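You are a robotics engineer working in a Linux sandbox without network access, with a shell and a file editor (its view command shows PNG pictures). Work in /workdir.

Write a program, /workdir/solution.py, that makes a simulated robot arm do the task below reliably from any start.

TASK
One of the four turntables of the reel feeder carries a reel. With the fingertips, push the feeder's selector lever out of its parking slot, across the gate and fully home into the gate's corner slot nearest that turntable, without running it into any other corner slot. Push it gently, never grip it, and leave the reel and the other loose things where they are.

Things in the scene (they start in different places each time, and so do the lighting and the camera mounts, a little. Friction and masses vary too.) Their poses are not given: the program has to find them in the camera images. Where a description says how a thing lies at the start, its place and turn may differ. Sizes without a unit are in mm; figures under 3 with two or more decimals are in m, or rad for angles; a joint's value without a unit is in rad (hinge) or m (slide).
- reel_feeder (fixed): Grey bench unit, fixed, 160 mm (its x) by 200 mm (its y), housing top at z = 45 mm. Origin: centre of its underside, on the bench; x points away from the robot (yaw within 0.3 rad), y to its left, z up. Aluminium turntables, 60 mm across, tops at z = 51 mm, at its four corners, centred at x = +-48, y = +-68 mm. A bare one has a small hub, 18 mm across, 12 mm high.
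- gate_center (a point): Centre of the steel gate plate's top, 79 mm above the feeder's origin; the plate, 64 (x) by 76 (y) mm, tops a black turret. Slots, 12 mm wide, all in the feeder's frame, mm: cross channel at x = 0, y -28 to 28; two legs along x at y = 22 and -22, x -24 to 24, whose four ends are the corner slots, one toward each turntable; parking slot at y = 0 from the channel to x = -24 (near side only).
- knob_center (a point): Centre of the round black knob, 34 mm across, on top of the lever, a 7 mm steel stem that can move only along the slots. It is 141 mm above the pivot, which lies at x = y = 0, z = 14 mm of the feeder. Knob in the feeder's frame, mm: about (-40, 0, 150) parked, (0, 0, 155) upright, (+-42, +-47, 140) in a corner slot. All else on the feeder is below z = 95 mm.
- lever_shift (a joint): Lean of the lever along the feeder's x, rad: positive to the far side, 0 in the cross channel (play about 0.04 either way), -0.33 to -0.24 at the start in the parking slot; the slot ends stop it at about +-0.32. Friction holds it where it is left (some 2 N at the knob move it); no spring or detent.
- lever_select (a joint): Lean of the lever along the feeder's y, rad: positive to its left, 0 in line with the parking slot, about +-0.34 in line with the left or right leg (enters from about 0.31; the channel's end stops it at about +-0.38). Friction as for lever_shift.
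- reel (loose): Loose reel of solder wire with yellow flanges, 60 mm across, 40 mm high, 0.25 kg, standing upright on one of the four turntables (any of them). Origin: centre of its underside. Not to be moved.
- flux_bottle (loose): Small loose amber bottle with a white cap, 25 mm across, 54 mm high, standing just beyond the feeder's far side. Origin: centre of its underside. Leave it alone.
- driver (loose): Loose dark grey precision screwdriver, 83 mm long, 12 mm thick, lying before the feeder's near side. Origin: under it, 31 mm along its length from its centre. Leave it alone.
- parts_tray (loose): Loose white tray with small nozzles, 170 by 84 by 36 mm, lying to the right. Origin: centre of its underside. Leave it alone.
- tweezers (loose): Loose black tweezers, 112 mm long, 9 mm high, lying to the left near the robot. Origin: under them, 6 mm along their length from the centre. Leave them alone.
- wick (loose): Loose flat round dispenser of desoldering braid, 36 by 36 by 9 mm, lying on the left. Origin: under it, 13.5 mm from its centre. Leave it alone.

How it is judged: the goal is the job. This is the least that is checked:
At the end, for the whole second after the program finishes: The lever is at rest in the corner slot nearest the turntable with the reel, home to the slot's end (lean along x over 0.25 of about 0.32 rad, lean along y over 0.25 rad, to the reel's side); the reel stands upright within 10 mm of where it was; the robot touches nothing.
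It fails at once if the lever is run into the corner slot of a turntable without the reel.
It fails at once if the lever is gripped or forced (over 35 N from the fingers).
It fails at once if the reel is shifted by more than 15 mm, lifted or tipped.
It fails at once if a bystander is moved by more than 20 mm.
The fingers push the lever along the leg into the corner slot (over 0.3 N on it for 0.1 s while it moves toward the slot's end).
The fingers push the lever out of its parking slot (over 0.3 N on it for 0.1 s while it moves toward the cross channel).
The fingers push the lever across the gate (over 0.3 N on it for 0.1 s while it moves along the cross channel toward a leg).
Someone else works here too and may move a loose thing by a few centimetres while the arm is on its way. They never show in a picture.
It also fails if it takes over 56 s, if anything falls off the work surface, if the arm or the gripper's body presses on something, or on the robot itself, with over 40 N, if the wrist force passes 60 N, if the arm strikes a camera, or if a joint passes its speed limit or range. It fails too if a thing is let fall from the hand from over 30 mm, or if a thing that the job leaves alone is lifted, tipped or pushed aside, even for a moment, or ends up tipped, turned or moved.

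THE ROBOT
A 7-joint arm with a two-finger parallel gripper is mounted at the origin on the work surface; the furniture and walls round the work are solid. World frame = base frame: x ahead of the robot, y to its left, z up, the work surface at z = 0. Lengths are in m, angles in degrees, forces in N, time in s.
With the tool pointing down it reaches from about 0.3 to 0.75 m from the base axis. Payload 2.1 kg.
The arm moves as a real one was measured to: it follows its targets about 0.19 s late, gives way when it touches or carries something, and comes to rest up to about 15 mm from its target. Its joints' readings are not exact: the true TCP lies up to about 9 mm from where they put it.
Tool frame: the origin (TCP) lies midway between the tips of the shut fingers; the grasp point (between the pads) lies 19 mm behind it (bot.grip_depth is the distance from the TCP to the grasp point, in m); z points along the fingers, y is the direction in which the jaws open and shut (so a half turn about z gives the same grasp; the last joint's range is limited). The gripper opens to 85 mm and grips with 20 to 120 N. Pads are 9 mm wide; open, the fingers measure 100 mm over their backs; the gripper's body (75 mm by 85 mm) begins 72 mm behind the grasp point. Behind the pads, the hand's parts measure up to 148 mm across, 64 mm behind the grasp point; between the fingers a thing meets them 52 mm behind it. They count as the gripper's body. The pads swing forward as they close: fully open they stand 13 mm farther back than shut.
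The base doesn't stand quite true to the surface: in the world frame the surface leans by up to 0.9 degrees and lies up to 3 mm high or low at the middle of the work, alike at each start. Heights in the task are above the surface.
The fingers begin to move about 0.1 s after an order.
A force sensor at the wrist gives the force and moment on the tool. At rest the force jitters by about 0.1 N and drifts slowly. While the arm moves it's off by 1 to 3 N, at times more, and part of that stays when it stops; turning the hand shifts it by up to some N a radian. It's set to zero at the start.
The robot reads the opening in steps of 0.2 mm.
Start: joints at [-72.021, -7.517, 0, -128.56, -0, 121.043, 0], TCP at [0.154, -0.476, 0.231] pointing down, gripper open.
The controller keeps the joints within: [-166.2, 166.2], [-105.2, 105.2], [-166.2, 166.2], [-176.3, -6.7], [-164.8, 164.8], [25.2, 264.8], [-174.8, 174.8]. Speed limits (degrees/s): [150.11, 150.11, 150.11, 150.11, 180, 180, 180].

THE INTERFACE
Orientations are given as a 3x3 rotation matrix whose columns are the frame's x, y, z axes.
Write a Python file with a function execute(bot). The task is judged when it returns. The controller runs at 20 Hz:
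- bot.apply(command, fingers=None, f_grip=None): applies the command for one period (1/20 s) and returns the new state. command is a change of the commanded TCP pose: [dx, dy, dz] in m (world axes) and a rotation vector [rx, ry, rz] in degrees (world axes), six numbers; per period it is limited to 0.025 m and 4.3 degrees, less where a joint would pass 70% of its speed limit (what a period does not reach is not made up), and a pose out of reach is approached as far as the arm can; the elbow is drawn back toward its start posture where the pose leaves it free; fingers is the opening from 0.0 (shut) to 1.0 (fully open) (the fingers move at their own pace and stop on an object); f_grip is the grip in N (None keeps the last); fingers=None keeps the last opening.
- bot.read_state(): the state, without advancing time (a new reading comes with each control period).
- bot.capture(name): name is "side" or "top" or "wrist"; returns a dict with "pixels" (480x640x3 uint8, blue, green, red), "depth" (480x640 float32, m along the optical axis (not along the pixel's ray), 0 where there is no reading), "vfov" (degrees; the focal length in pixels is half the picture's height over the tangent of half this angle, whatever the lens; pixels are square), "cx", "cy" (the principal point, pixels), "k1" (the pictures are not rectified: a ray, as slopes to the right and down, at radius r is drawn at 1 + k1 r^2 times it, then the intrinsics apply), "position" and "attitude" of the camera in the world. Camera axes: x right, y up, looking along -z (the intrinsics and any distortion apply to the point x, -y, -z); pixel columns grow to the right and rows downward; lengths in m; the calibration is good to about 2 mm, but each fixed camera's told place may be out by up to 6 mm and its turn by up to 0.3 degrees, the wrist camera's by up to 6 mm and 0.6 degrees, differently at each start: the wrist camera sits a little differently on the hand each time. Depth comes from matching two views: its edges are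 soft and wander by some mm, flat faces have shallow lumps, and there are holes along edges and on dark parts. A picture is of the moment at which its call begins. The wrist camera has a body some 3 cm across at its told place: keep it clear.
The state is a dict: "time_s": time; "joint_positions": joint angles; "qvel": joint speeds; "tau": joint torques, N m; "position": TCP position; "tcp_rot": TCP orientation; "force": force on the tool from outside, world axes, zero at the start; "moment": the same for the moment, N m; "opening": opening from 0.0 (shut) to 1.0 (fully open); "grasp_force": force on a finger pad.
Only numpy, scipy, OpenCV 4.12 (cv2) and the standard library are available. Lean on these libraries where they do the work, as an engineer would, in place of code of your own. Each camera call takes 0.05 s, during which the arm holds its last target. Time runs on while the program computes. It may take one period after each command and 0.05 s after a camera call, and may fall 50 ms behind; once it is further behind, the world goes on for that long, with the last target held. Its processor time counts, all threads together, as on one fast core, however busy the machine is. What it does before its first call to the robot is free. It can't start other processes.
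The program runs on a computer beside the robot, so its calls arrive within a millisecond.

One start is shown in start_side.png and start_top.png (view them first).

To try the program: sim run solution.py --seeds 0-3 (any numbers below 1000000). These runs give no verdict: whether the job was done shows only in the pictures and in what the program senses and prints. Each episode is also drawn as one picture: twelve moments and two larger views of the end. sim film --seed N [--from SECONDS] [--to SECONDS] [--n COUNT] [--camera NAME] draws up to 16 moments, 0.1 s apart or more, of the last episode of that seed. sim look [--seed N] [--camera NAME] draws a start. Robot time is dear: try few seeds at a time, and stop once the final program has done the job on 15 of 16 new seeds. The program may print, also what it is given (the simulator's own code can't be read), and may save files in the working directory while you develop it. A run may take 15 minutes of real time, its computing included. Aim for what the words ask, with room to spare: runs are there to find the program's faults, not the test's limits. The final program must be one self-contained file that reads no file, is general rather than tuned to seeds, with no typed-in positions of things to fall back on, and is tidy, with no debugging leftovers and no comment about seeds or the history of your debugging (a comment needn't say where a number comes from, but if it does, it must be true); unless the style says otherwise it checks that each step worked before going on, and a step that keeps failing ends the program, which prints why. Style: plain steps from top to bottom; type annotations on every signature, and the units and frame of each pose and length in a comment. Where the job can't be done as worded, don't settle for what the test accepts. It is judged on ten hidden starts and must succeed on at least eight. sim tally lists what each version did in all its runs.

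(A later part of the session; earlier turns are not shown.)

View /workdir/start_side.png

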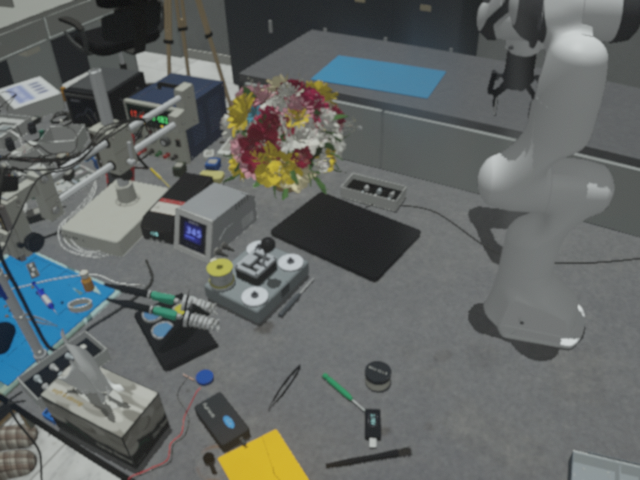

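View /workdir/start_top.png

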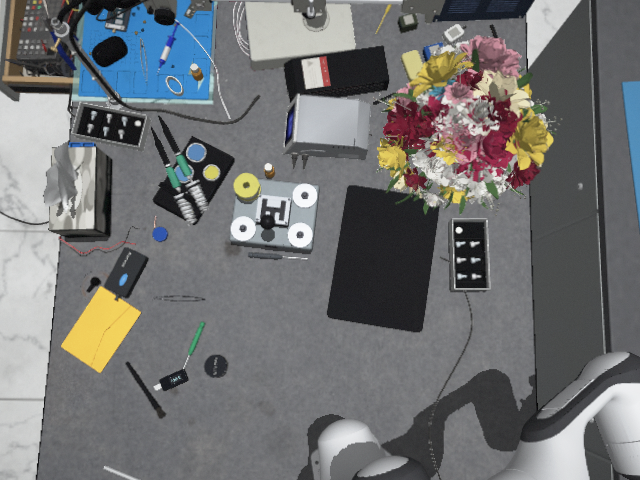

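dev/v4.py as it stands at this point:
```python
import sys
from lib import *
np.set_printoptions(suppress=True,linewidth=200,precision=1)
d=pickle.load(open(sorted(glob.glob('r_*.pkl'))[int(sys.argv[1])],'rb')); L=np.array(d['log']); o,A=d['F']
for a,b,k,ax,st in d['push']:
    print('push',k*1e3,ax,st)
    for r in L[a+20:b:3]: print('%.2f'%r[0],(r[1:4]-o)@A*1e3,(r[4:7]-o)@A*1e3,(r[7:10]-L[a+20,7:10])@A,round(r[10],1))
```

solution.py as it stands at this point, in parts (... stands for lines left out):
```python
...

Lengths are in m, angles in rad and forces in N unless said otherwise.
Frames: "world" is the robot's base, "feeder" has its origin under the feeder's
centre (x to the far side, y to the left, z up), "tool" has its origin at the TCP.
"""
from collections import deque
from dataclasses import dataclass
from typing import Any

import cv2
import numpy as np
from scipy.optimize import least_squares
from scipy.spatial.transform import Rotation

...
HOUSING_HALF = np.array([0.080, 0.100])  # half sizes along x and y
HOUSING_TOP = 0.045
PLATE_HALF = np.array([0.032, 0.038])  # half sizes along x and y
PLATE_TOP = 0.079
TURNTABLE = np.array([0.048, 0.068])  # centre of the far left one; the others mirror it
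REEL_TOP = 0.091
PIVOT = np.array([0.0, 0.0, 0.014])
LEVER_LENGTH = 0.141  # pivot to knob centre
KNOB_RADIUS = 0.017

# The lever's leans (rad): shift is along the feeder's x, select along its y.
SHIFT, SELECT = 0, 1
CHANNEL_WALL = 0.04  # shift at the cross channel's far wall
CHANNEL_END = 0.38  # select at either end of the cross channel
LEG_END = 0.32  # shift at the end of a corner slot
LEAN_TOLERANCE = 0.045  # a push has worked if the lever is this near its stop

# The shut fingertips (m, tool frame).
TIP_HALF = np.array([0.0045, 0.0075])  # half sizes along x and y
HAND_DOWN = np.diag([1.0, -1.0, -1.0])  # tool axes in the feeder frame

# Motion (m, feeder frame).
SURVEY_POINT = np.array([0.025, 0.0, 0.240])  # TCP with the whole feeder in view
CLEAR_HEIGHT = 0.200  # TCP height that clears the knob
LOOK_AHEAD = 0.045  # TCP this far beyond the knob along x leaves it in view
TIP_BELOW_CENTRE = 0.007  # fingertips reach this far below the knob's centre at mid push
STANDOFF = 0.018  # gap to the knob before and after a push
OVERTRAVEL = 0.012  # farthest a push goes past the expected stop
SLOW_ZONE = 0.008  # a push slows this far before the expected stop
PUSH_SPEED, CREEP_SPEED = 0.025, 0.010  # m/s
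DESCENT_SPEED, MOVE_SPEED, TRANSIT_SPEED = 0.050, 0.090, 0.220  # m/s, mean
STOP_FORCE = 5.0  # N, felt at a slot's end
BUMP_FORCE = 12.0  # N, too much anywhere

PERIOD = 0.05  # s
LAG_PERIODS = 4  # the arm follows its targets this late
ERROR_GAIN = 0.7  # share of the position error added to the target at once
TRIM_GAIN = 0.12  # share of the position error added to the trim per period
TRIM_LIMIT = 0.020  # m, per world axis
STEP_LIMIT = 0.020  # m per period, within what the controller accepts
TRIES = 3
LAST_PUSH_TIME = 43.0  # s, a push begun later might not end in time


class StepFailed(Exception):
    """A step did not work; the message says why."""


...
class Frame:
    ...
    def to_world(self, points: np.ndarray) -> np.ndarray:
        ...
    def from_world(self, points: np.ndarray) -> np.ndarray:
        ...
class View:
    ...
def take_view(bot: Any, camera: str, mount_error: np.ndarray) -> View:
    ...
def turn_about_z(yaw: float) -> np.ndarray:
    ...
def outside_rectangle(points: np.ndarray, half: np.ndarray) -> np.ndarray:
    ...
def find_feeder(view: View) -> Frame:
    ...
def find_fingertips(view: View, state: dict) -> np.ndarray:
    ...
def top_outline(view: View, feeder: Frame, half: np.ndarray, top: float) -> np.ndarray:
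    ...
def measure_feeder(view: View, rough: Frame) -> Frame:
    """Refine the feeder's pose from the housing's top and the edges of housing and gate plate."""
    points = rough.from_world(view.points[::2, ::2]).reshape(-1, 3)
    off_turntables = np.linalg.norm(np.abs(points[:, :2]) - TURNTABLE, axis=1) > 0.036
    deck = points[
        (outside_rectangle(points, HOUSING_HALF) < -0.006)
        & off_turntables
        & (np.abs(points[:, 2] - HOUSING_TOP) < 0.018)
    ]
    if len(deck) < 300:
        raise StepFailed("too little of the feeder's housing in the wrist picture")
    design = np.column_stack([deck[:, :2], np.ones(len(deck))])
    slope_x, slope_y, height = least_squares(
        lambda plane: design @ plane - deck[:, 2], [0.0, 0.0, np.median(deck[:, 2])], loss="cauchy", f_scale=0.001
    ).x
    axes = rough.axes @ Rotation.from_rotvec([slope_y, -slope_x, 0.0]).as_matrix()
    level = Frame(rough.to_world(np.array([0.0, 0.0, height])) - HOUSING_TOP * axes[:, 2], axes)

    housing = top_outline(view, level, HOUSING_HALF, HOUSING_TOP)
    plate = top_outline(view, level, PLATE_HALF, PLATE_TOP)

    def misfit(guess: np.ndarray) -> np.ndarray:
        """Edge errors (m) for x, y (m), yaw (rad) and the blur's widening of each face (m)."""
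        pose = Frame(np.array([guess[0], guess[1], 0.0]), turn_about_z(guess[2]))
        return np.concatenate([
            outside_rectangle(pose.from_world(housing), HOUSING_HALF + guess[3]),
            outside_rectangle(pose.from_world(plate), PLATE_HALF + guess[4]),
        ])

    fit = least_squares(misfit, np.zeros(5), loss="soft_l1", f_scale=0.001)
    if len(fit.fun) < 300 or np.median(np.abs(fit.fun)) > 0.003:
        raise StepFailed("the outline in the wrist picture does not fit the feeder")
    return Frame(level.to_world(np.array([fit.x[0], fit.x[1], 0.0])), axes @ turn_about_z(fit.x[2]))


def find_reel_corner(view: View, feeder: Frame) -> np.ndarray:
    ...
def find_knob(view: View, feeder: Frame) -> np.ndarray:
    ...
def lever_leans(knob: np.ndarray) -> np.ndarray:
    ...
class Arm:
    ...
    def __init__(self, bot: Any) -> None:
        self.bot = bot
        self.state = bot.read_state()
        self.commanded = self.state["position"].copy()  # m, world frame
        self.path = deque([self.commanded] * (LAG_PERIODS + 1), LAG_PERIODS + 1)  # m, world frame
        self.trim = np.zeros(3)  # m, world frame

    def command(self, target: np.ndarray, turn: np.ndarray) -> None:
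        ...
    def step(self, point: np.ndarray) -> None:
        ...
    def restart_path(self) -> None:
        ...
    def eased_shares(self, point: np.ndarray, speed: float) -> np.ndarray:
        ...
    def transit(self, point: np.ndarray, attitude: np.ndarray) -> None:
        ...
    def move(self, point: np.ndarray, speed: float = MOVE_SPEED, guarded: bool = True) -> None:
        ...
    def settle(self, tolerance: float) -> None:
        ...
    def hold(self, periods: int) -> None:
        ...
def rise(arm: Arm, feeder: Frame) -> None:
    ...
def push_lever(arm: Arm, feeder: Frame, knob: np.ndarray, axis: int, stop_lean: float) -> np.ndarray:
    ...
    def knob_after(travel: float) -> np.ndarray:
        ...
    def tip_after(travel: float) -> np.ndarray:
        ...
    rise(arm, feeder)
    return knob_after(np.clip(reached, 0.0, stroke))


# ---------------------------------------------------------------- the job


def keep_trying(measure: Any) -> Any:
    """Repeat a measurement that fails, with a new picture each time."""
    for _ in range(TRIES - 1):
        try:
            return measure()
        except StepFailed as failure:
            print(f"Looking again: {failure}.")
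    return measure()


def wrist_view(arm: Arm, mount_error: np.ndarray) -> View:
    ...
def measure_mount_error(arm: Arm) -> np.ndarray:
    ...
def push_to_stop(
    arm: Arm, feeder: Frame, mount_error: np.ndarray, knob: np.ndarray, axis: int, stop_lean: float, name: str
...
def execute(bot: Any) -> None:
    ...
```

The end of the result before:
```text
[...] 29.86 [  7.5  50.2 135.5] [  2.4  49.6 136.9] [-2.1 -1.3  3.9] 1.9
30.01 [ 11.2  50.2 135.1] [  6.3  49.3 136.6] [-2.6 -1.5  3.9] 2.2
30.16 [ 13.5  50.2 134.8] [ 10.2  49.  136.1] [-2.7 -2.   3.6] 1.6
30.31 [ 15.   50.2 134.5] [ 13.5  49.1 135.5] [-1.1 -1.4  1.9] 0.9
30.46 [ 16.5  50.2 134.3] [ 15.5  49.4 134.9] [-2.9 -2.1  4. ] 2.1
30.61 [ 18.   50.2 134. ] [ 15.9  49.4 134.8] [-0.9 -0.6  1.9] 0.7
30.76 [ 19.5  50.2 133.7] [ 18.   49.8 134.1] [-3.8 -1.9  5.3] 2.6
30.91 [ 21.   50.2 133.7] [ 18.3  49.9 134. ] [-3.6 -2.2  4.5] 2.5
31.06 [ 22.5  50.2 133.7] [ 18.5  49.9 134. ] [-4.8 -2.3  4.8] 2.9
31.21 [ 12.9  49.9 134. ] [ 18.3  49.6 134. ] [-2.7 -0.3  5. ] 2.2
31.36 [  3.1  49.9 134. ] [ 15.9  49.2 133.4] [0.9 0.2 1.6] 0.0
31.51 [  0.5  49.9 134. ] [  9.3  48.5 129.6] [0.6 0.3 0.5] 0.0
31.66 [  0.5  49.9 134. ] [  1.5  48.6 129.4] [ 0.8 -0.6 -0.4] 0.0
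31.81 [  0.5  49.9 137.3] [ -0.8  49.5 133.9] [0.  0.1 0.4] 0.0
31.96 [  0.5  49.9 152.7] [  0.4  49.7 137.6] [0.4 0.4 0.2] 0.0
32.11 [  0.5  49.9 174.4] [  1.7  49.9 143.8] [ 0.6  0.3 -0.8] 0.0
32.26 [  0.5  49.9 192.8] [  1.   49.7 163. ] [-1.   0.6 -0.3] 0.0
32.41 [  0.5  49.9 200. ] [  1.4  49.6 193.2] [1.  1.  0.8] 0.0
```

```bash
cd /workdir; python3 - <<'E'
s=open('solution.py').read()
def rep(a,b):
    global s
    assert s.count(a)==1,a
    s=s.replace(a,b)
rep("TIP_BELOW_CENTRE = 0.007","TIP_BELOW_CENTRE = 0.005")
rep("LAST_PUSH_TIME = 43.0","LAST_PUSH_TIME = 42.0")
rep("LEAN_TOLERANCE = 0.045","LEAN_TOLERANCE = 0.04")
rep("from typing import Any","from typing import Any, Callable")
rep("def keep_trying(measure: Any)","def keep_trying(measure: Callable[[], Any])")
rep('''    slope_x, slope_y, height = least_squares(
        lambda plane: design @ plane - deck[:, 2], [0.0, 0.0, np.median(deck[:, 2])], loss="cauchy", f_scale=0.001
    ).x
''','''    slope_x, slope_y, height = least_squares(
        lambda plane: design @ plane - deck[:, 2], [0.0, 0.0, np.median(deck[:, 2])], loss="cauchy", f_scale=0.001
    ).x  # height: m, in the rough feeder frame
''')
rep('''        self.bot = bot
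''','''        """Begin where the arm stands."""
        self.bot = bot
''')
open('solution.py','w').write(s)
E
sim run solution.py --seeds 100-103
```

```text
seed 100: ran (31.1 s)
  peaks (forces smoothed over 0.04 s; joint_speed as a share of its limit): {'wrist_N': 5.72, 'joint_speed': 0.29}
  printed:
    The reel is on the near left turntable.
    Pushed out of the parking slot: shift +0.051, select +0.010 rad.
    Pushed across the gate: shift +0.061, select +0.364 rad.
    Pushed into the corner slot: shift -0.305, select +0.359 rad.
    Done: the lever is home and the hand is clear.
seed 101: ran (32.05 s)
  peaks (forces smoothed over 0.04 s; joint_speed as a share of its limit): {'wrist_N': 5.7, 'joint_speed': 0.27}
  printed:
    The reel is on the near left turntable.
    Pushed out of the parking slot: shift +0.048, select -0.022 rad.
    Pushed across the gate: shift +0.061, select +0.363 rad.
    Pushed into the corner slot: shift -0.299, select +0.360 rad.
    Done: the lever is home and the hand is clear.
seed 102: ran (33.0 s)
  peaks (forces smoothed over 0.04 s; joint_speed as a share of its limit): {'wrist_N': 6.9, 'joint_speed': 0.3}
  printed:
    The reel is on the far right turntable.
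    Pushed out of the parking slot: shift +0.047, select +0.001 rad.
    Pushed across the gate: shift +0.035, select -0.384 rad.
    Pushed into the corner slot: shift +0.303, select -0.377 rad.
    Done: the lever is home and the hand is clear.
seed 103: ran (32.55 s)
  peaks (forces smoothed over 0.04 s; joint_speed as a share of its limit): {'wrist_N': 7.86, 'joint_speed': 0.28}
  printed:
    The reel is on the near right turntable.
    Pushed out of the parking slot: shift +0.041, select -0.023 rad.
    Pushed across the gate: shift +0.034, select -0.383 rad.
    Pushed into the corner slot: shift -0.315, select -0.356 rad.
    Done: the lever is home and the hand is clear.
seed 100 drawn, picture: /workdir/pics/film_12_100.png
seed 101 drawn, picture: /workdir/pics/film_12_101.png
seed 102 drawn, picture: /workdir/pics/film_12_102.png
seed 103 drawn, picture: /workdir/pics/film_12_103.png
4 run
```

```bash
cd /workdir; sed -i 's/^STOP_FORCE = 5.0/STOP_FORCE = 8.0/; s/^BUMP_FORCE = 12.0/BUMP_FORCE = 15.0/' solution.py; cat solution.py dev/wrap.txt > dev/logged.py; sim run dev/logged.py --seeds 101-102; cd dev; python3 v4.py -1 | tail -36; python3 v4.py -2 | tail -36
```

```text
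seed 101: ran (33.29 s, 0.29 s of it while the program computed)
  peaks (forces smoothed over 0.04 s; joint_speed as a share of its limit): {'wrist_N': 8.96, 'joint_speed': 0.28}
  printed:
       mount [ 2.6 -0.4 -6.1]
    The reel is on the near left turntable.
       t 4.9-13.2 knob [-38.7  -1.8 148.8] exp [  5.3  -1.8 154.2] peakF [8.4 1.6 5.5]
    Pushed out of the parking slot: shift +0.052, select -0.022 rad.
       t 14.5-22.8 knob [  7.3  -3.1 153.8] exp [  7.3  51.9 143.9] peakF [2.3 9.  2. ]
    Pushed across the gate: shift +0.064, select +0.366 rad.
       t 23.9-31.1 knob [  8.4  50.  144.2] exp [-39.8  50.  138.2] peakF [9.4 1.4 2.7]
    Pushed into the corner slot: shift -0.305, select +0.361 rad.
    Done: the lever is home and the hand is clear.
seed 102: ran (34.26 s, 0.41 s of it while the program computed)
  peaks (forces smoothed over 0.04 s; joint_speed as a share of its limit): {'wrist_N': 9.6, 'joint_speed': 0.3}
  printed:
       mount [-2.3  0.7  0.7]
    The reel is on the far right turntable.
       t 5.1-13.3 knob [-41.9   0.9 148.5] exp [  5.1   0.9 154.8] peakF [8.7 1.6 7.8]
    Pushed out of the parking slot: shift +0.051, select -0.002 rad.
       t 14.7-22.7 knob [  7.2  -0.2 155. ] exp [  7.2 -52.3 145. ] peakF [1.8 8.6 1.6]
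    Pushed across the gate: shift +0.039, select -0.390 rad.
       t 23.8-31.6 knob [  5.1 -54.  145.4] exp [ 38.6 -54.  139.7] peakF [8.4 1.5 5.1]
    Pushed into the corner slot: shift +0.311, select -0.381 rad.
    Done: the lever is home and the hand is clear.
seed 101 drawn, picture: /workdir/pics/film_14_101.png
seed 102 drawn, picture: /workdir/pics/film_14_102.png
2 run
26.34 [-34.4 -54.  173.1] [-32.9 -53.5 189.1] [ 1.6 -0.1  1.1] 0.0
26.49 [-34.4 -54.  161. ] [-32.  -53.4 175.6] [0.6 0.3 0.4] 0.0
26.64 [-34.4 -54.  150.1] [-33.4 -53.9 160.4] [-0.1 -0.6  0.5] 0.0
26.79 [-34.4 -54.  142.2] [-34.3 -54.2 149.3] [ 1.   0.3 -0.6] 0.0
26.94 [-34.4 -54.  138.3] [-33.9 -54.2 142.5] [ 1.2  0.2 -0.8] 0.0
27.09 [-34.4 -54.  138. ] [-33.5 -54.1 138. ] [-0.2  0.4 -0.5] 0.0
27.24 [-34.4 -54.  138. ] [-33.8 -54.2 136.2] [0.5 0.3 0.1] 0.0
27.39 [-30.7 -54.  138. ] [-33.7 -54.2 136.2] [0.4 0.4 0.1] 0.0
27.54 [-26.9 -54.  138. ] [-33.5 -54.2 136.3] [0.5 0.4 0. ] 0.0
27.69 [-23.2 -54.  138. ] [-31.5 -54.2 137.6] [0.3 0.9 0.1] 0.0
27.84 [-19.4 -54.  138. ] [-25.5 -54.1 139.4] [0.4 0.2 0.2] 0.0
27.99 [-15.7 -54.  138.1] [-20.1 -54.  138.5] [-0.1  0.6  1.5] 0.7
28.14 [-11.9 -54.  138.3] [-17.  -54.  138.4] [-1.6  0.5  1.1] 1.2
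28.29 [ -8.2 -54.  138.5] [-14.2 -53.9 138.5] [-2.2 -0.8  1.2] 1.3
28.44 [ -4.4 -54.  138.6] [-10.  -53.9 138.6] [-2.4 -0.2  2.3] 1.4
28.59 [ -0.7 -54.  138.5] [ -5.3 -53.8 138.6] [-2.5  0.1  1.9] 1.5
28.74 [  3.1 -54.  138.3] [ -1.1 -53.7 138.4] [-1.6 -0.5  2. ] 1.3
28.89 [  6.8 -54.  138. ] [  2.7 -53.6 138.2] [-1.5 -0.8  1.3] 1.2
29.04 [ 10.6 -54.  137.6] [  6.3 -53.5 137.9] [-1.6 -0.2  1.5] 1.4
29.19 [ 13.6 -54.  137.2] [ 10.  -53.3 137.5] [-1.6  0.1  1.9] 1.4
29.34 [ 15.1 -54.  137. ] [ 13.5 -53.2 137. ] [-2.1  0.8  1.1] 1.4
29.49 [ 16.6 -54.  136.7] [ 15.6 -53.1 136.6] [-2.6  0.7  2.2] 1.8
29.64 [ 18.1 -54.  136.5] [ 15.9 -53.2 136.6] [-2.8  0.9  2. ] 1.9
29.79 [ 19.6 -54.  136.2] [ 16.1 -53.2 136.6] [-3.7  1.   2.3] 2.4
29.94 [ 21.1 -54.  136.1] [ 16.3 -53.3 136.6] [-4.8  0.8  2.7] 3.0
30.09 [ 22.6 -54.  136.1] [ 16.7 -53.3 136.6] [-6.2  1.1  3.4] 3.6
30.24 [ 24.1 -54.  136.1] [ 17.1 -53.3 136.5] [-7.8  0.9  3.9] 4.5
30.39 [ 11.5 -53.3 136.5] [ 16.6 -53.2 136.3] [-4.   0.7  5. ] 2.9
30.54 [  1.7 -53.3 136.5] [ 14.8 -53.2 136.1] [0.2 0.4 0.3] 0.0
30.69 [ -0.9 -53.3 136.5] [  8.7 -53.9 132.2] [ 0.9  0.2 -0.2] 0.0
30.84 [ -0.9 -53.3 136.5] [  0.1 -54.  131.6] [ 0.2 -0.3 -0.8] 0.0
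30.99 [ -0.9 -53.3 139.7] [ -2.7 -53.4 136.3] [0.6 0.9 0.2] 0.0
31.14 [ -0.9 -53.3 154.5] [ -1.4 -53.1 140.3] [ 0.   0.5 -0.1] 0.0
31.29 [ -0.9 -53.3 175.3] [ -0.  -52.8 146. ] [ 0.5 -0.3  0.2] 0.0
31.44 [ -0.9 -53.3 193.1] [ -0.4 -52.7 164.2] [ 1.1 -0.4 -1.3] 0.0
31.59 [ -0.9 -53.3 200. ] [ -0.2 -52.4 193.2] [1.1 0.6 0.7] 0.0
25.82 [ 47.9  50.  136. ] [ 47.2  49.8 137.8] [-0.8  0.  -0.3] 0.0
25.98 [ 47.9  50.  136. ] [ 47.3  49.8 135.8] [-0.3 -0.3 -0.2] 0.0
26.12 [ 45.4  50.  136. ] [ 47.3  49.8 135.3] [-0.4 -0.1 -0. ] 0.0
26.27 [ 41.6  50.  136. ] [ 47.1  49.7 135. ] [-0.5 -0.1  0.2] 0.0
26.43 [ 37.9  50.  136. ] [ 45.9  49.4 133.2] [-0.   0.2  0.2] 0.0
26.57 [ 34.1  50.  136. ] [ 42.2  49.6 131.2] [-0.4  0.1 -0.3] 0.0
26.73 [ 30.4  50.  136. ] [ 36.8  50.4 132.6] [ 0.1 -0.2 -0.1] 0.0
26.88 [ 26.6  50.  136.5] [ 32.   50.5 135.8] [-1.1 -0.2 -0.2] 0.0
27.02 [ 22.9  50.  137.1] [ 30.   50.2 136.9] [1.8 0.1 0. ] 1.1
27.18 [ 19.1  50.  137.6] [ 28.6  50.4 137.1] [1.9 0.4 0.5] 1.2
27.32 [ 15.4  50.  138. ] [ 23.9  50.6 137.8] [2.4 0.1 0.3] 1.3
27.48 [ 11.6  50.  138.2] [ 17.6  50.7 138.5] [ 2.3  0.8 -0. ] 1.2
27.62 [  7.9  50.  138.4] [ 12.5  50.6 138.9] [1.5 0.8 0.2] 1.1
27.77 [  4.1  50.  138.4] [  8.9  50.5 139.1] [1.6 0.4 0.8] 1.1
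27.93 [  0.4  50.  138.3] [  5.4  50.5 139.1] [1.8 0.9 0.7] 1.1
28.07 [ -3.4  50.  138.2] [  1.5  50.4 139.1] [1.3 0.8 0.9] 1.1
28.23 [ -7.1  50.  137.9] [ -2.7  50.3 139. ] [1.4 0.7 0.7] 1.2
28.38 [-10.9  50.  137.5] [ -6.7  50.2 138.7] [1.4 1.  1.3] 1.1
28.52 [-13.1  50.  137.2] [-10.4  50.  138.4] [1.3 0.9 1.5] 1.2
28.68 [-14.6  50.  136.9] [-13.5  49.9 138.1] [1.8 0.5 1.1] 1.2
28.82 [-16.1  50.  136.7] [-15.5  49.8 137.8] [1.3 0.6 1.7] 1.2
28.98 [-17.6  50.  136.4] [-16.2  49.8 137.6] [2.  0.5 1.7] 1.3
29.12 [-19.1  50.  136.1] [-16.5  49.9 137.6] [2.  0.8 2.4] 1.5
29.27 [-20.6  50.  136. ] [-16.9  49.9 137.5] [2.8 0.3 2.5] 2.0
29.43 [-22.1  50.  136. ] [-17.4  50.  137.5] [ 4.3 -0.2  2.1] 2.5
29.57 [-23.6  50.  136. ] [-17.7  50.  137.5] [ 5.3 -0.1  1.9] 3.1
29.73 [-25.1  50.  136. ] [-18.1  50.1 137.5] [ 7.1 -0.3  1.9] 3.8
29.88 [-17.6  50.1 137.5] [-18.4  50.1 137.5] [ 8.7 -0.2  1.3] 4.6
30.02 [ -9.3  50.1 137.5] [-16.9  49.5 138.1] [ 0.2  1.  -0.1] 0.4
30.18 [ -1.   50.1 137.5] [-14.3  48.4 137.6] [-0.5  0.3  0.2] 0.0
30.32 [ -0.3  50.1 137.5] [ -6.3  48.7 137.3] [-0.6 -0.2 -0.5] 0.0
30.48 [ -0.3  50.1 137.5] [  1.2  49.8 136.6] [-0.3 -0.1 -0. ] 0.0
30.62 [ -0.3  50.1 145.4] [  2.6  50.2 135.5] [-0.4  0.3 -0.3] 0.0
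30.77 [ -0.3  50.1 165. ] [  2.   49.9 137.6] [-0.5 -0.4 -1.1] 0.0
30.93 [ -0.3  50.1 186.5] [  2.9  50.1 152.2] [ 0.  -0.7 -1.2] 0.0
31.07 [ -0.3  50.1 199.1] [  4.1  50.4 181.2] [-0.1  1.2 -1.2] 0.0
```

```bash
cd /workdir; sed -i 's/^STOP_FORCE = 8.0/STOP_FORCE = 7.0/' solution.py; sim run solution.py --seeds 200-207 | grep -v drawn
```

```text
seed 200: ran (31.65 s)
  peaks (forces smoothed over 0.04 s; joint_speed as a share of its limit): {'wrist_N': 8.38, 'joint_speed': 0.28}
  printed:
    The reel is on the near left turntable.
    Pushed out of the parking slot: shift +0.055, select +0.005 rad.
    Pushed across the gate: shift +0.067, select +0.363 rad.
    Pushed into the corner slot: shift -0.302, select +0.359 rad.
    Done: the lever is home and the hand is clear.
seed 201: ran (33.6 s)
  peaks (forces smoothed over 0.04 s; joint_speed as a share of its limit): {'wrist_N': 9.03, 'joint_speed': 0.27}
  printed:
    The reel is on the far right turntable.
    Pushed out of the parking slot: shift +0.050, select -0.003 rad.
    Pushed across the gate: shift +0.045, select -0.385 rad.
    Pushed into the corner slot: shift +0.318, select -0.375 rad.
    Done: the lever is home and the hand is clear.
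seed 202: ran (31.7 s)
  peaks (forces smoothed over 0.04 s; joint_speed as a share of its limit): {'wrist_N': 8.62, 'joint_speed': 0.26}
  printed:
    The reel is on the near right turntable.
    Pushed out of the parking slot: shift +0.049, select -0.026 rad.
    Pushed across the gate: shift +0.040, select -0.391 rad.
    Pushed into the corner slot: shift -0.320, select -0.360 rad.
    Done: the lever is home and the hand is clear.
seed 203: ran (33.4 s)
  peaks (forces smoothed over 0.04 s; joint_speed as a share of its limit): {'wrist_N': 9.98, 'joint_speed': 0.26}
  printed:
    The reel is on the far right turntable.
    Pushed out of the parking slot: shift +0.052, select -0.026 rad.
    Pushed across the gate: shift +0.047, select -0.392 rad.
    Pushed into the corner slot: shift +0.320, select -0.381 rad.
    Done: the lever is home and the hand is clear.
seed 204: ran (32.05 s)
  peaks (forces smoothed over 0.04 s; joint_speed as a share of its limit): {'wrist_N': 7.84, 'joint_speed': 0.31}
  printed:
    The reel is on the near left turntable.
    Pushed out of the parking slot: shift +0.048, select +0.002 rad.
    Pushed across the gate: shift +0.061, select +0.368 rad.
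    Pushed into the corner slot: shift -0.304, select +0.362 rad.
    Done: the lever is home and the hand is clear.
seed 205: ran (34.8 s)
  peaks (forces smoothed over 0.04 s; joint_speed as a share of its limit): {'wrist_N': 9.95, 'joint_speed': 0.28}
  printed:
    The reel is on the far right turntable.
    Pushed out of the parking slot: shift +0.048, select -0.016 rad.
    Pushed across the gate: shift +0.040, select -0.389 rad.
    Pushed into the corner slot: shift +0.313, select -0.378 rad.
    Done: the lever is home and the hand is clear.
seed 206: ran (31.4 s)
  peaks (forces smoothed over 0.04 s; joint_speed as a share of its limit): {'wrist_N': 8.53, 'joint_speed': 0.27}
  printed:
    The reel is on the near right turntable.
    Pushed out of the parking slot: shift +0.051, select -0.021 rad.
    Pushed across the gate: shift +0.039, select -0.392 rad.
    Pushed into the corner slot: shift -0.323, select -0.360 rad.
    Done: the lever is home and the hand is clear.
seed 207: ran (32.35 s)
  peaks (forces smoothed over 0.04 s; joint_speed as a share of its limit): {'wrist_N': 7.98, 'joint_speed': 0.26}
  printed:
    The reel is on the near left turntable.
    Pushed out of the parking slot: shift +0.053, select +0.011 rad.
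    Pushed across the gate: shift +0.061, select +0.365 rad.
    Pushed into the corner slot: shift -0.306, select +0.357 rad.
    Done: the lever is home and the hand is clear.
8 run
```

```bash
cd /workdir; sim run solution.py --seeds 208-215 | grep -v drawn; sim tally; python3 - <<'E'
import cv2,glob,numpy as np
t=[]
for s in range(200,216):
    im=cv2.imread(glob.glob(f'pics/film_*_{s}.png')[0])[735:1055,90:490].copy()
    cv2.putText(im,str(s),(5,22),0,.7,(0,255,255),2); t.append(im)
cv2.imwrite('dev/ends.png',np.vstack([np.hstack(t[i:i+4]) for i in range(0,16,4)]))
E
```

View /workdir/dev/ends.png

```bash
cd /workdir; sed -n '1,70p;250,440p' solution.py
```

```text
seed 208: ran (33.6 s)
  peaks (forces smoothed over 0.04 s; joint_speed as a share of its limit): {'wrist_N': 8.65, 'joint_speed': 0.27}
  printed:
    The reel is on the far left turntable.
    Pushed out of the parking slot: shift +0.050, select -0.013 rad.
    Pushed across the gate: shift +0.057, select +0.367 rad.
    Pushed into the corner slot: shift +0.329, select +0.346 rad.
    Done: the lever is home and the hand is clear.
seed 209: ran (34.1 s)
  peaks (forces smoothed over 0.04 s; joint_speed as a share of its limit): {'wrist_N': 8.51, 'joint_speed': 0.28}
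  printed:
    The reel is on the far left turntable.
    Pushed out of the parking slot: shift +0.056, select -0.003 rad.
    Pushed across the gate: shift +0.067, select +0.364 rad.
    Pushed into the corner slot: shift +0.335, select +0.341 rad.
    Done: the lever is home and the hand is clear.
seed 210: ran (32.4 s, 0.05 s of it while the program computed)
  peaks (forces smoothed over 0.04 s; joint_speed as a share of its limit): {'wrist_N': 8.58, 'joint_speed': 0.29}
  printed:
    The reel is on the near left turntable.
    Pushed out of the parking slot: shift +0.055, select -0.000 rad.
    Pushed across the gate: shift +0.066, select +0.362 rad.
    Pushed into the corner slot: shift -0.298, select +0.359 rad.
    Done: the lever is home and the hand is clear.
seed 211: ran (31.5 s, 0.05 s of it while the program computed)
  peaks (forces smoothed over 0.04 s; joint_speed as a share of its limit): {'wrist_N': 9.02, 'joint_speed': 0.26}
  printed:
    The reel is on the near right turntable.
    Pushed out of the parking slot: shift +0.050, select -0.020 rad.
    Pushed across the gate: shift +0.045, select -0.386 rad.
    Pushed into the corner slot: shift -0.317, select -0.358 rad.
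    Done: the lever is home and the hand is clear.
seed 212: ran (32.25 s)
  peaks (forces smoothed over 0.04 s; joint_speed as a share of its limit): {'wrist_N': 8.98, 'joint_speed': 0.29}
  printed:
    The reel is on the near right turntable.
    Pushed out of the parking slot: shift +0.052, select -0.002 rad.
    Pushed across the gate: shift +0.040, select -0.392 rad.
    Pushed into the corner slot: shift -0.323, select -0.359 rad.
    Done: the lever is home and the hand is clear.
seed 213: ran (34.3 s)
  peaks (forces smoothed over 0.04 s; joint_speed as a share of its limit): {'wrist_N': 8.44, 'joint_speed': 0.3}
  printed:
    The reel is on the far right turntable.
    Pushed out of the parking slot: shift +0.051, select -0.025 rad.
    Pushed across the gate: shift +0.045, select -0.384 rad.
    Pushed into the corner slot: shift +0.317, select -0.373 rad.
    Done: the lever is home and the hand is clear.
seed 214: ran (32.5 s)
  peaks (forces smoothed over 0.04 s; joint_speed as a share of its limit): {'wrist_N': 9.08, 'joint_speed': 0.28}
  printed:
    The reel is on the near right turntable.
    Pushed out of the parking slot: shift +0.049, select -0.007 rad.
    Pushed across the gate: shift +0.038, select -0.388 rad.
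    Pushed into the corner slot: shift -0.322, select -0.357 rad.
    Done: the lever is home and the hand is clear.
seed 215: ran (32.0 s)
  peaks (forces smoothed over 0.04 s; joint_speed as a share of its limit): {'wrist_N': 8.37, 'joint_speed': 0.29}
  printed:
    The reel is on the near left turntable.
    Pushed out of the parking slot: shift +0.048, select -0.006 rad.
    Pushed across the gate: shift +0.058, select +0.365 rad.
    Pushed into the corner slot: shift -0.303, select +0.358 rad.
    Done: the lever is home and the hand is clear.
8 run
version 1, dev/grab.py: 4 runs, on seeds 0-3; peak wrist force 0 N, highest fall 0 mm, largest shift of a thing to be left alone 0 mm
version 2, dev/p2.py: 2 runs, on seeds 2-3; peak wrist force 1 N, highest fall 0 mm, largest shift of a thing to be left alone 0 mm
version 3, dev/logged.py: 1 runs, on seeds 0; peak wrist force 10 N, highest fall 0 mm, largest shift of a thing to be left alone 0 mm
version 4, dev/logged.py: 1 runs, on seeds 1; peak wrist force 8 N, highest fall 0 mm, largest shift of a thing to be left alone 0 mm
version 5, solution.py: 4 runs, on seeds 100-103; peak wrist force 8 N, highest fall 0 mm, largest shift of a thing to be left alone 0 mm
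version 6, dev/logged.py: 2 runs, on seeds 101-102; peak wrist force 10 N, highest fall 0 mm, largest shift of a thing to be left alone 0 mm
version 7, solution.py as it stands: 16 runs, on seeds 200-215; peak wrist force 10 N, highest fall 0 mm, largest shift of a thing to be left alone 0 mm
```

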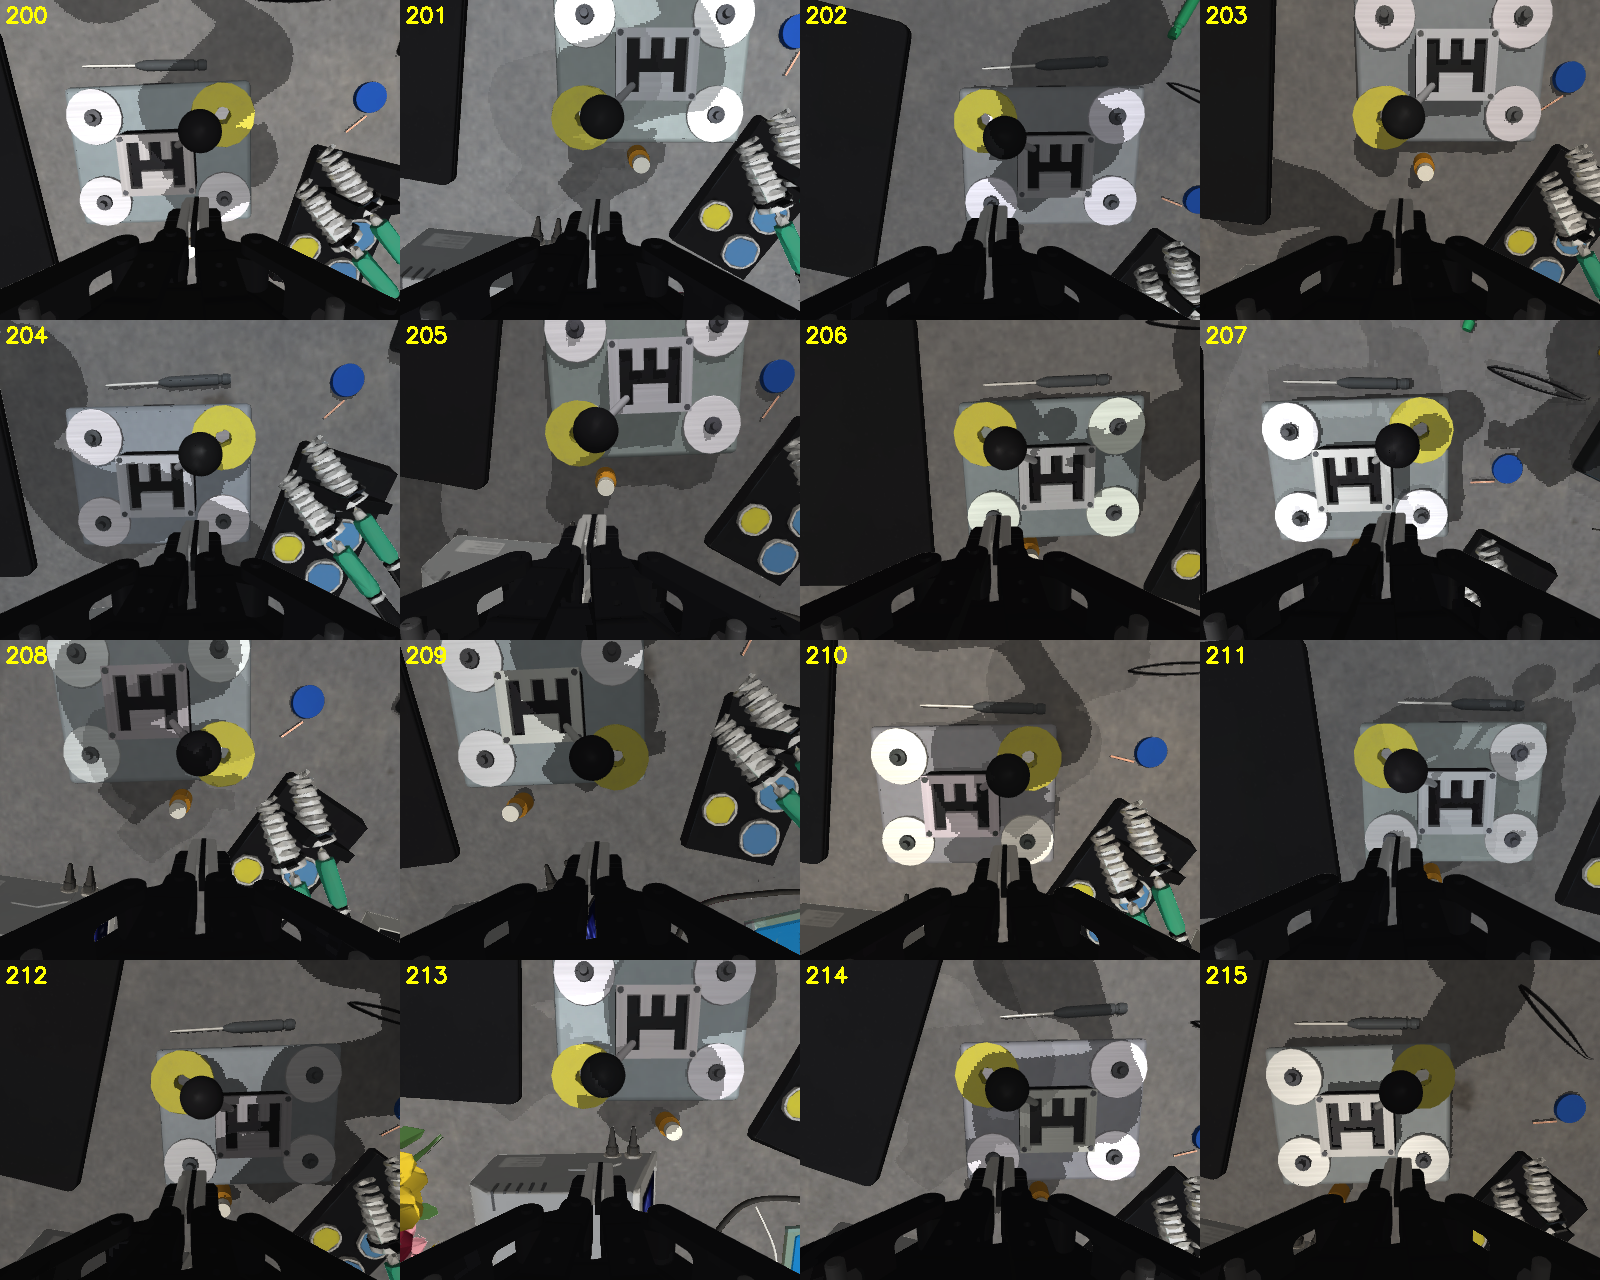

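```text
"""Push the reel feeder's selector lever into the corner slot nearest the reel.

The top camera finds the feeder roughly; the wrist camera then measures the
feeder, the reel, the knob and the robot's own fingertips. The shut fingertips
make three pushes (out of the parking slot, across the gate, along the leg),
each until the slot's end is felt, and the knob is measured again after each.

Lengths are in m, angles in rad and forces in N unless said otherwise.
Frames: "world" is the robot's base, "feeder" has its origin under the feeder's
centre (x to the far side, y to the left, z up), "tool" has its origin at the TCP.
"""
from collections import deque
from dataclasses import dataclass
from typing import Any, Callable

import cv2
import numpy as np
from scipy.optimize import least_squares
from scipy.spatial.transform import Rotation

# The feeder (m, feeder frame).
HOUSING_HALF = np.array([0.080, 0.100])  # half sizes along x and y
HOUSING_TOP = 0.045
PLATE_HALF = np.array([0.032, 0.038])  # half sizes along x and y
PLATE_TOP = 0.079
TURNTABLE = np.array([0.048, 0.068])  # centre of the far left one; the others mirror it
REEL_TOP = 0.091
PIVOT = np.array([0.0, 0.0, 0.014])
LEVER_LENGTH = 0.141  # pivot to knob centre
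KNOB_RADIUS = 0.017

# The lever's leans (rad): shift is along the feeder's x, select along its y.
SHIFT, SELECT = 0, 1
CHANNEL_WALL = 0.04  # shift at the cross channel's far wall
CHANNEL_END = 0.38  # select at either end of the cross channel
LEG_END = 0.32  # shift at the end of a corner slot
LEAN_TOLERANCE = 0.04  # a push has worked if the lever is this near its stop

# The shut fingertips (m, tool frame).
TIP_HALF = np.array([0.0045, 0.0075])  # half sizes along x and y
HAND_DOWN = np.diag([1.0, -1.0, -1.0])  # tool axes in the feeder frame

# Motion (m, feeder frame).
SURVEY_POINT = np.array([0.025, 0.0, 0.240])  # TCP with the whole feeder in view
CLEAR_HEIGHT = 0.200  # TCP height that clears the knob
LOOK_AHEAD = 0.045  # TCP this far beyond the knob along x leaves it in view
TIP_BELOW_CENTRE = 0.005  # fingertips reach this far below the knob's centre at mid push
STANDOFF = 0.018  # gap to the knob before and after a push
OVERTRAVEL = 0.012  # farthest a push goes past the expected stop
SLOW_ZONE = 0.008  # a push slows this far before the expected stop
PUSH_SPEED, CREEP_SPEED = 0.025, 0.010  # m/s
DESCENT_SPEED, MOVE_SPEED, TRANSIT_SPEED = 0.050, 0.090, 0.220  # m/s, mean
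STOP_FORCE = 7.0  # N, felt at a slot's end
BUMP_FORCE = 15.0  # N, too much anywhere

PERIOD = 0.05  # s
LAG_PERIODS = 4  # the arm follows its targets this late
ERROR_GAIN = 0.7  # share of the position error added to the target at once
TRIM_GAIN = 0.12  # share of the position error added to the trim per period
TRIM_LIMIT = 0.020  # m, per world axis
STEP_LIMIT = 0.020  # m per period, within what the controller accepts
TRIES = 3
LAST_PUSH_TIME = 42.0  # s, a push begun later might not end in time


class StepFailed(Exception):
    """A step did not work; the message says why."""


@dataclass
        & (points[..., 2] > 0.125)
    ]
    if len(ball) < 200:
        raise StepFailed("the knob is not in the wrist picture")
    fit = least_squares(
        lambda centre: np.linalg.norm(ball - centre, axis=1) - KNOB_RADIUS,
        np.median(ball, axis=0) - [0.0, 0.0, 0.8 * KNOB_RADIUS],
        loss="cauchy",
        f_scale=0.001,
    )
    if np.median(np.abs(fit.fun)) > 0.002 or abs(np.linalg.norm(fit.x - PIVOT) - LEVER_LENGTH) > 0.008:
        raise StepFailed("what is seen above the gate does not fit the knob")
    return fit.x


def lever_leans(knob: np.ndarray) -> np.ndarray:
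    """Shift and select (rad) for a knob centre (m, feeder frame)."""
    x, y, z = knob - PIVOT
    return np.array([np.arctan2(x, z), np.arctan2(y, np.hypot(x, z))])


# ---------------------------------------------------------------- moving


class Arm:
    """Leads the TCP along a path, trimming out the arm's standing error. Fingers stay shut."""

    def __init__(self, bot: Any) -> None:
        """Begin where the arm stands."""
        self.bot = bot
        self.state = bot.read_state()
        self.commanded = self.state["position"].copy()  # m, world frame
        self.path = deque([self.commanded] * (LAG_PERIODS + 1), LAG_PERIODS + 1)  # m, world frame
        self.trim = np.zeros(3)  # m, world frame

    def command(self, target: np.ndarray, turn: np.ndarray) -> None:
        """Command target (m, world frame) for one period, turning by turn (degrees, world axes)."""
        change = target - self.commanded
        change *= STEP_LIMIT / max(STEP_LIMIT, np.linalg.norm(change))
        self.state = self.bot.apply([*change, *turn], fingers=0.0, f_grip=20.0)
        self.commanded = self.commanded + change

    def step(self, point: np.ndarray) -> None:
        """Extend the path to point (m, world frame) and correct for the error along it."""
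        self.path.append(point)
        error = self.path[0] - self.state["position"]
        self.trim = np.clip(self.trim + TRIM_GAIN * error, -TRIM_LIMIT, TRIM_LIMIT)
        self.command(point + self.trim + ERROR_GAIN * error, np.zeros(3))

    def restart_path(self) -> None:
        """Start a new path where the TCP is, dropping the trim built up against a contact."""
        self.path.extend([self.state["position"]] * self.path.maxlen)
        self.trim = np.zeros(3)

    def eased_shares(self, point: np.ndarray, speed: float) -> np.ndarray:
        """Share of the way to point (m, world frame) done after each period, at a mean speed (m/s)."""
        periods = max(8, int(np.linalg.norm(point - self.path[-1]) / speed / PERIOD))
        return (1 - np.cos(np.linspace(0, np.pi, periods + 1))) / 2

    def transit(self, point: np.ndarray, attitude: np.ndarray) -> None:
        """Long move to point (m, world frame), turning the tool to attitude (world frame)."""
        start = self.path[-1]
        turn = Rotation.from_matrix(attitude @ self.state["tcp_rot"].T).as_rotvec(degrees=True)
        shares = self.eased_shares(point, TRANSIT_SPEED)
        for share, gained in zip(shares[1:], np.diff(shares)):
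            self.command(start + share * (point - start), gained * turn)
        self.hold(2 * LAG_PERIODS)
        self.path.extend([point] * self.path.maxlen)

    def move(self, point: np.ndarray, speed: float = MOVE_SPEED, guarded: bool = True) -> None:
        """Short move to point (m, world frame) at a mean speed (m/s); a guarded one gives up at a bump."""
        start, force_before = self.path[-1], self.state["force"]
        for share in self.eased_shares(point, speed)[1:]:
            self.step(start + share * (point - start))
            if guarded and np.linalg.norm(self.state["force"] - force_before) > BUMP_FORCE:
                raise StepFailed("the hand bumped into something")

    def settle(self, tolerance: float) -> None:
        """Wait, at most 1.2 s, until the TCP is within tolerance (m) of the path's end."""
        for period in range(24):
            self.step(self.path[-1])
            if period >= LAG_PERIODS and np.linalg.norm(self.state["position"] - self.path[-1]) < tolerance:
                return

    def hold(self, periods: int) -> None:
        """Keep the commanded pose for some periods."""
        for _ in range(periods):
            self.command(self.commanded, np.zeros(3))


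def rise(arm: Arm, feeder: Frame) -> None:
    """Lift the fingertips straight up until they clear the knob."""
    tip = feeder.from_world(arm.path[-1])  # m, feeder frame
    arm.move(feeder.to_world(np.array([tip[0], tip[1], max(tip[2], CLEAR_HEIGHT)])), guarded=False)


def push_lever(arm: Arm, feeder: Frame, knob: np.ndarray, axis: int, stop_lean: float) -> np.ndarray:
    """Push the knob (m, feeder frame) along one axis to the stop at stop_lean (rad).

    Returns where the knob should then be (m, feeder frame), with the fingertips lifted clear.
    """
    radius = np.hypot(knob[axis], knob[2] - PIVOT[2])  # m, of the arc that the knob follows
    stop = radius * np.sin(stop_lean)  # m, feeder frame, along the axis
    sense = np.sign(stop - knob[axis])
    direction = sense * np.eye(3)[axis]  # feeder frame
    stroke = abs(stop - knob[axis])  # m

    def knob_after(travel: float) -> np.ndarray:
        """Knob centre (m, feeder frame) after travel (m); level before its start and past its stop."""
        along = knob[axis] + sense * np.clip(travel, 0.0, stroke)
        point = knob + direction * travel
        point[2] = PIVOT[2] + np.sqrt(radius**2 - along**2)
        return point

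    def tip_after(travel: float) -> np.ndarray:
        """TCP (m, world frame) behind the knob after travel (m), rising as the knob's back turns upward."""
        roll = (np.clip(travel, 0.0, stroke) - stroke / 2) * KNOB_RADIUS / radius  # m
        behind = knob_after(travel) - direction * (KNOB_RADIUS + TIP_HALF[axis])
        return feeder.to_world(behind + [0.0, 0.0, roll - TIP_BELOW_CENTRE])

    # Come down behind the knob.
    travel = -STANDOFF  # m
    start = feeder.from_world(tip_after(travel))  # m, feeder frame
    arm.move(feeder.to_world(np.array([start[0], start[1], CLEAR_HEIGHT])))
    arm.settle(0.004)
    arm.move(tip_after(travel), DESCENT_SPEED)
    arm.settle(0.002)

    # Follow the knob's arc until the slot's end pushes back.
    force_before = arm.state["force"]
    while travel < stroke + OVERTRAVEL:
        near_stop = travel > stroke - SLOW_ZONE
        travel += PERIOD * (CREEP_SPEED if near_stop else PUSH_SPEED)
        arm.step(tip_after(travel))
        force = (arm.state["force"] - force_before) @ feeder.axes  # N, feeder frame
        if (near_stop and -force @ direction > STOP_FORCE) or np.linalg.norm(force) > BUMP_FORCE:
            break

    # Back off before rising, so that the fingers do not drag the lever.
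    reached = (feeder.from_world(arm.state["position"]) - start) @ direction - STANDOFF  # m
    arm.restart_path()
    arm.move(arm.state["position"] - feeder.axes @ direction * STANDOFF, guarded=False)
    arm.settle(STANDOFF / 2)
    rise(arm, feeder)
    return knob_after(np.clip(reached, 0.0, stroke))


# ---------------------------------------------------------------- the job


def keep_trying(measure: Callable[[], Any]) -> Any:
    """Repeat a measurement that fails, with a new picture each time."""
    for _ in range(TRIES - 1):
        try:
            return measure()
        except StepFailed as failure:
            print(f"Looking again: {failure}.")
    return measure()


def wrist_view(arm: Arm, mount_error: np.ndarray) -> View:
    """Wrist picture, corrected for the camera's mount_error (m, tool frame)."""
    arm.hold(1)
    return take_view(arm.bot, "wrist", arm.state["tcp_rot"] @ mount_error)


def measure_mount_error(arm: Arm) -> np.ndarray:
    """Error (m, tool frame) of the wrist camera's told place: how far off it sees the fingertips."""
    sightings = [keep_trying(lambda: find_fingertips(wrist_view(arm, np.zeros(3)), arm.state)) for _ in range(3)]
    return np.median(sightings, axis=0)


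def push_to_stop(
    arm: Arm, feeder: Frame, mount_error: np.ndarray, knob: np.ndarray, axis: int, stop_lean: float, name: str
) -> np.ndarray:
    """Push until the lever is seen at stop_lean (rad); knob and result are its centre (m, feeder frame)."""
    for _ in range(TRIES):
        if arm.state["time_s"] > LAST_PUSH_TIME:
            raise StepFailed(f"no time left to push the lever {name}")
        expected = push_lever(arm, feeder, knob, axis, stop_lean)
        arm.move(feeder.to_world(np.array([expected[0] + LOOK_AHEAD, expected[1], CLEAR_HEIGHT])))
        arm.hold(LAG_PERIODS + 2)
        knob = keep_trying(lambda: find_knob(wrist_view(arm, mount_error), feeder))
        leans = lever_leans(knob)
        print(f"Pushed {name}: shift {leans[SHIFT]:+.3f}, select {leans[SELECT]:+.3f} rad.")
        if np.sign(stop_lean) * (stop_lean - leans[axis]) < LEAN_TOLERANCE:
            return knob
    raise StepFailed(f"the lever would not go {name}")


def execute(bot: Any) -> None:
```

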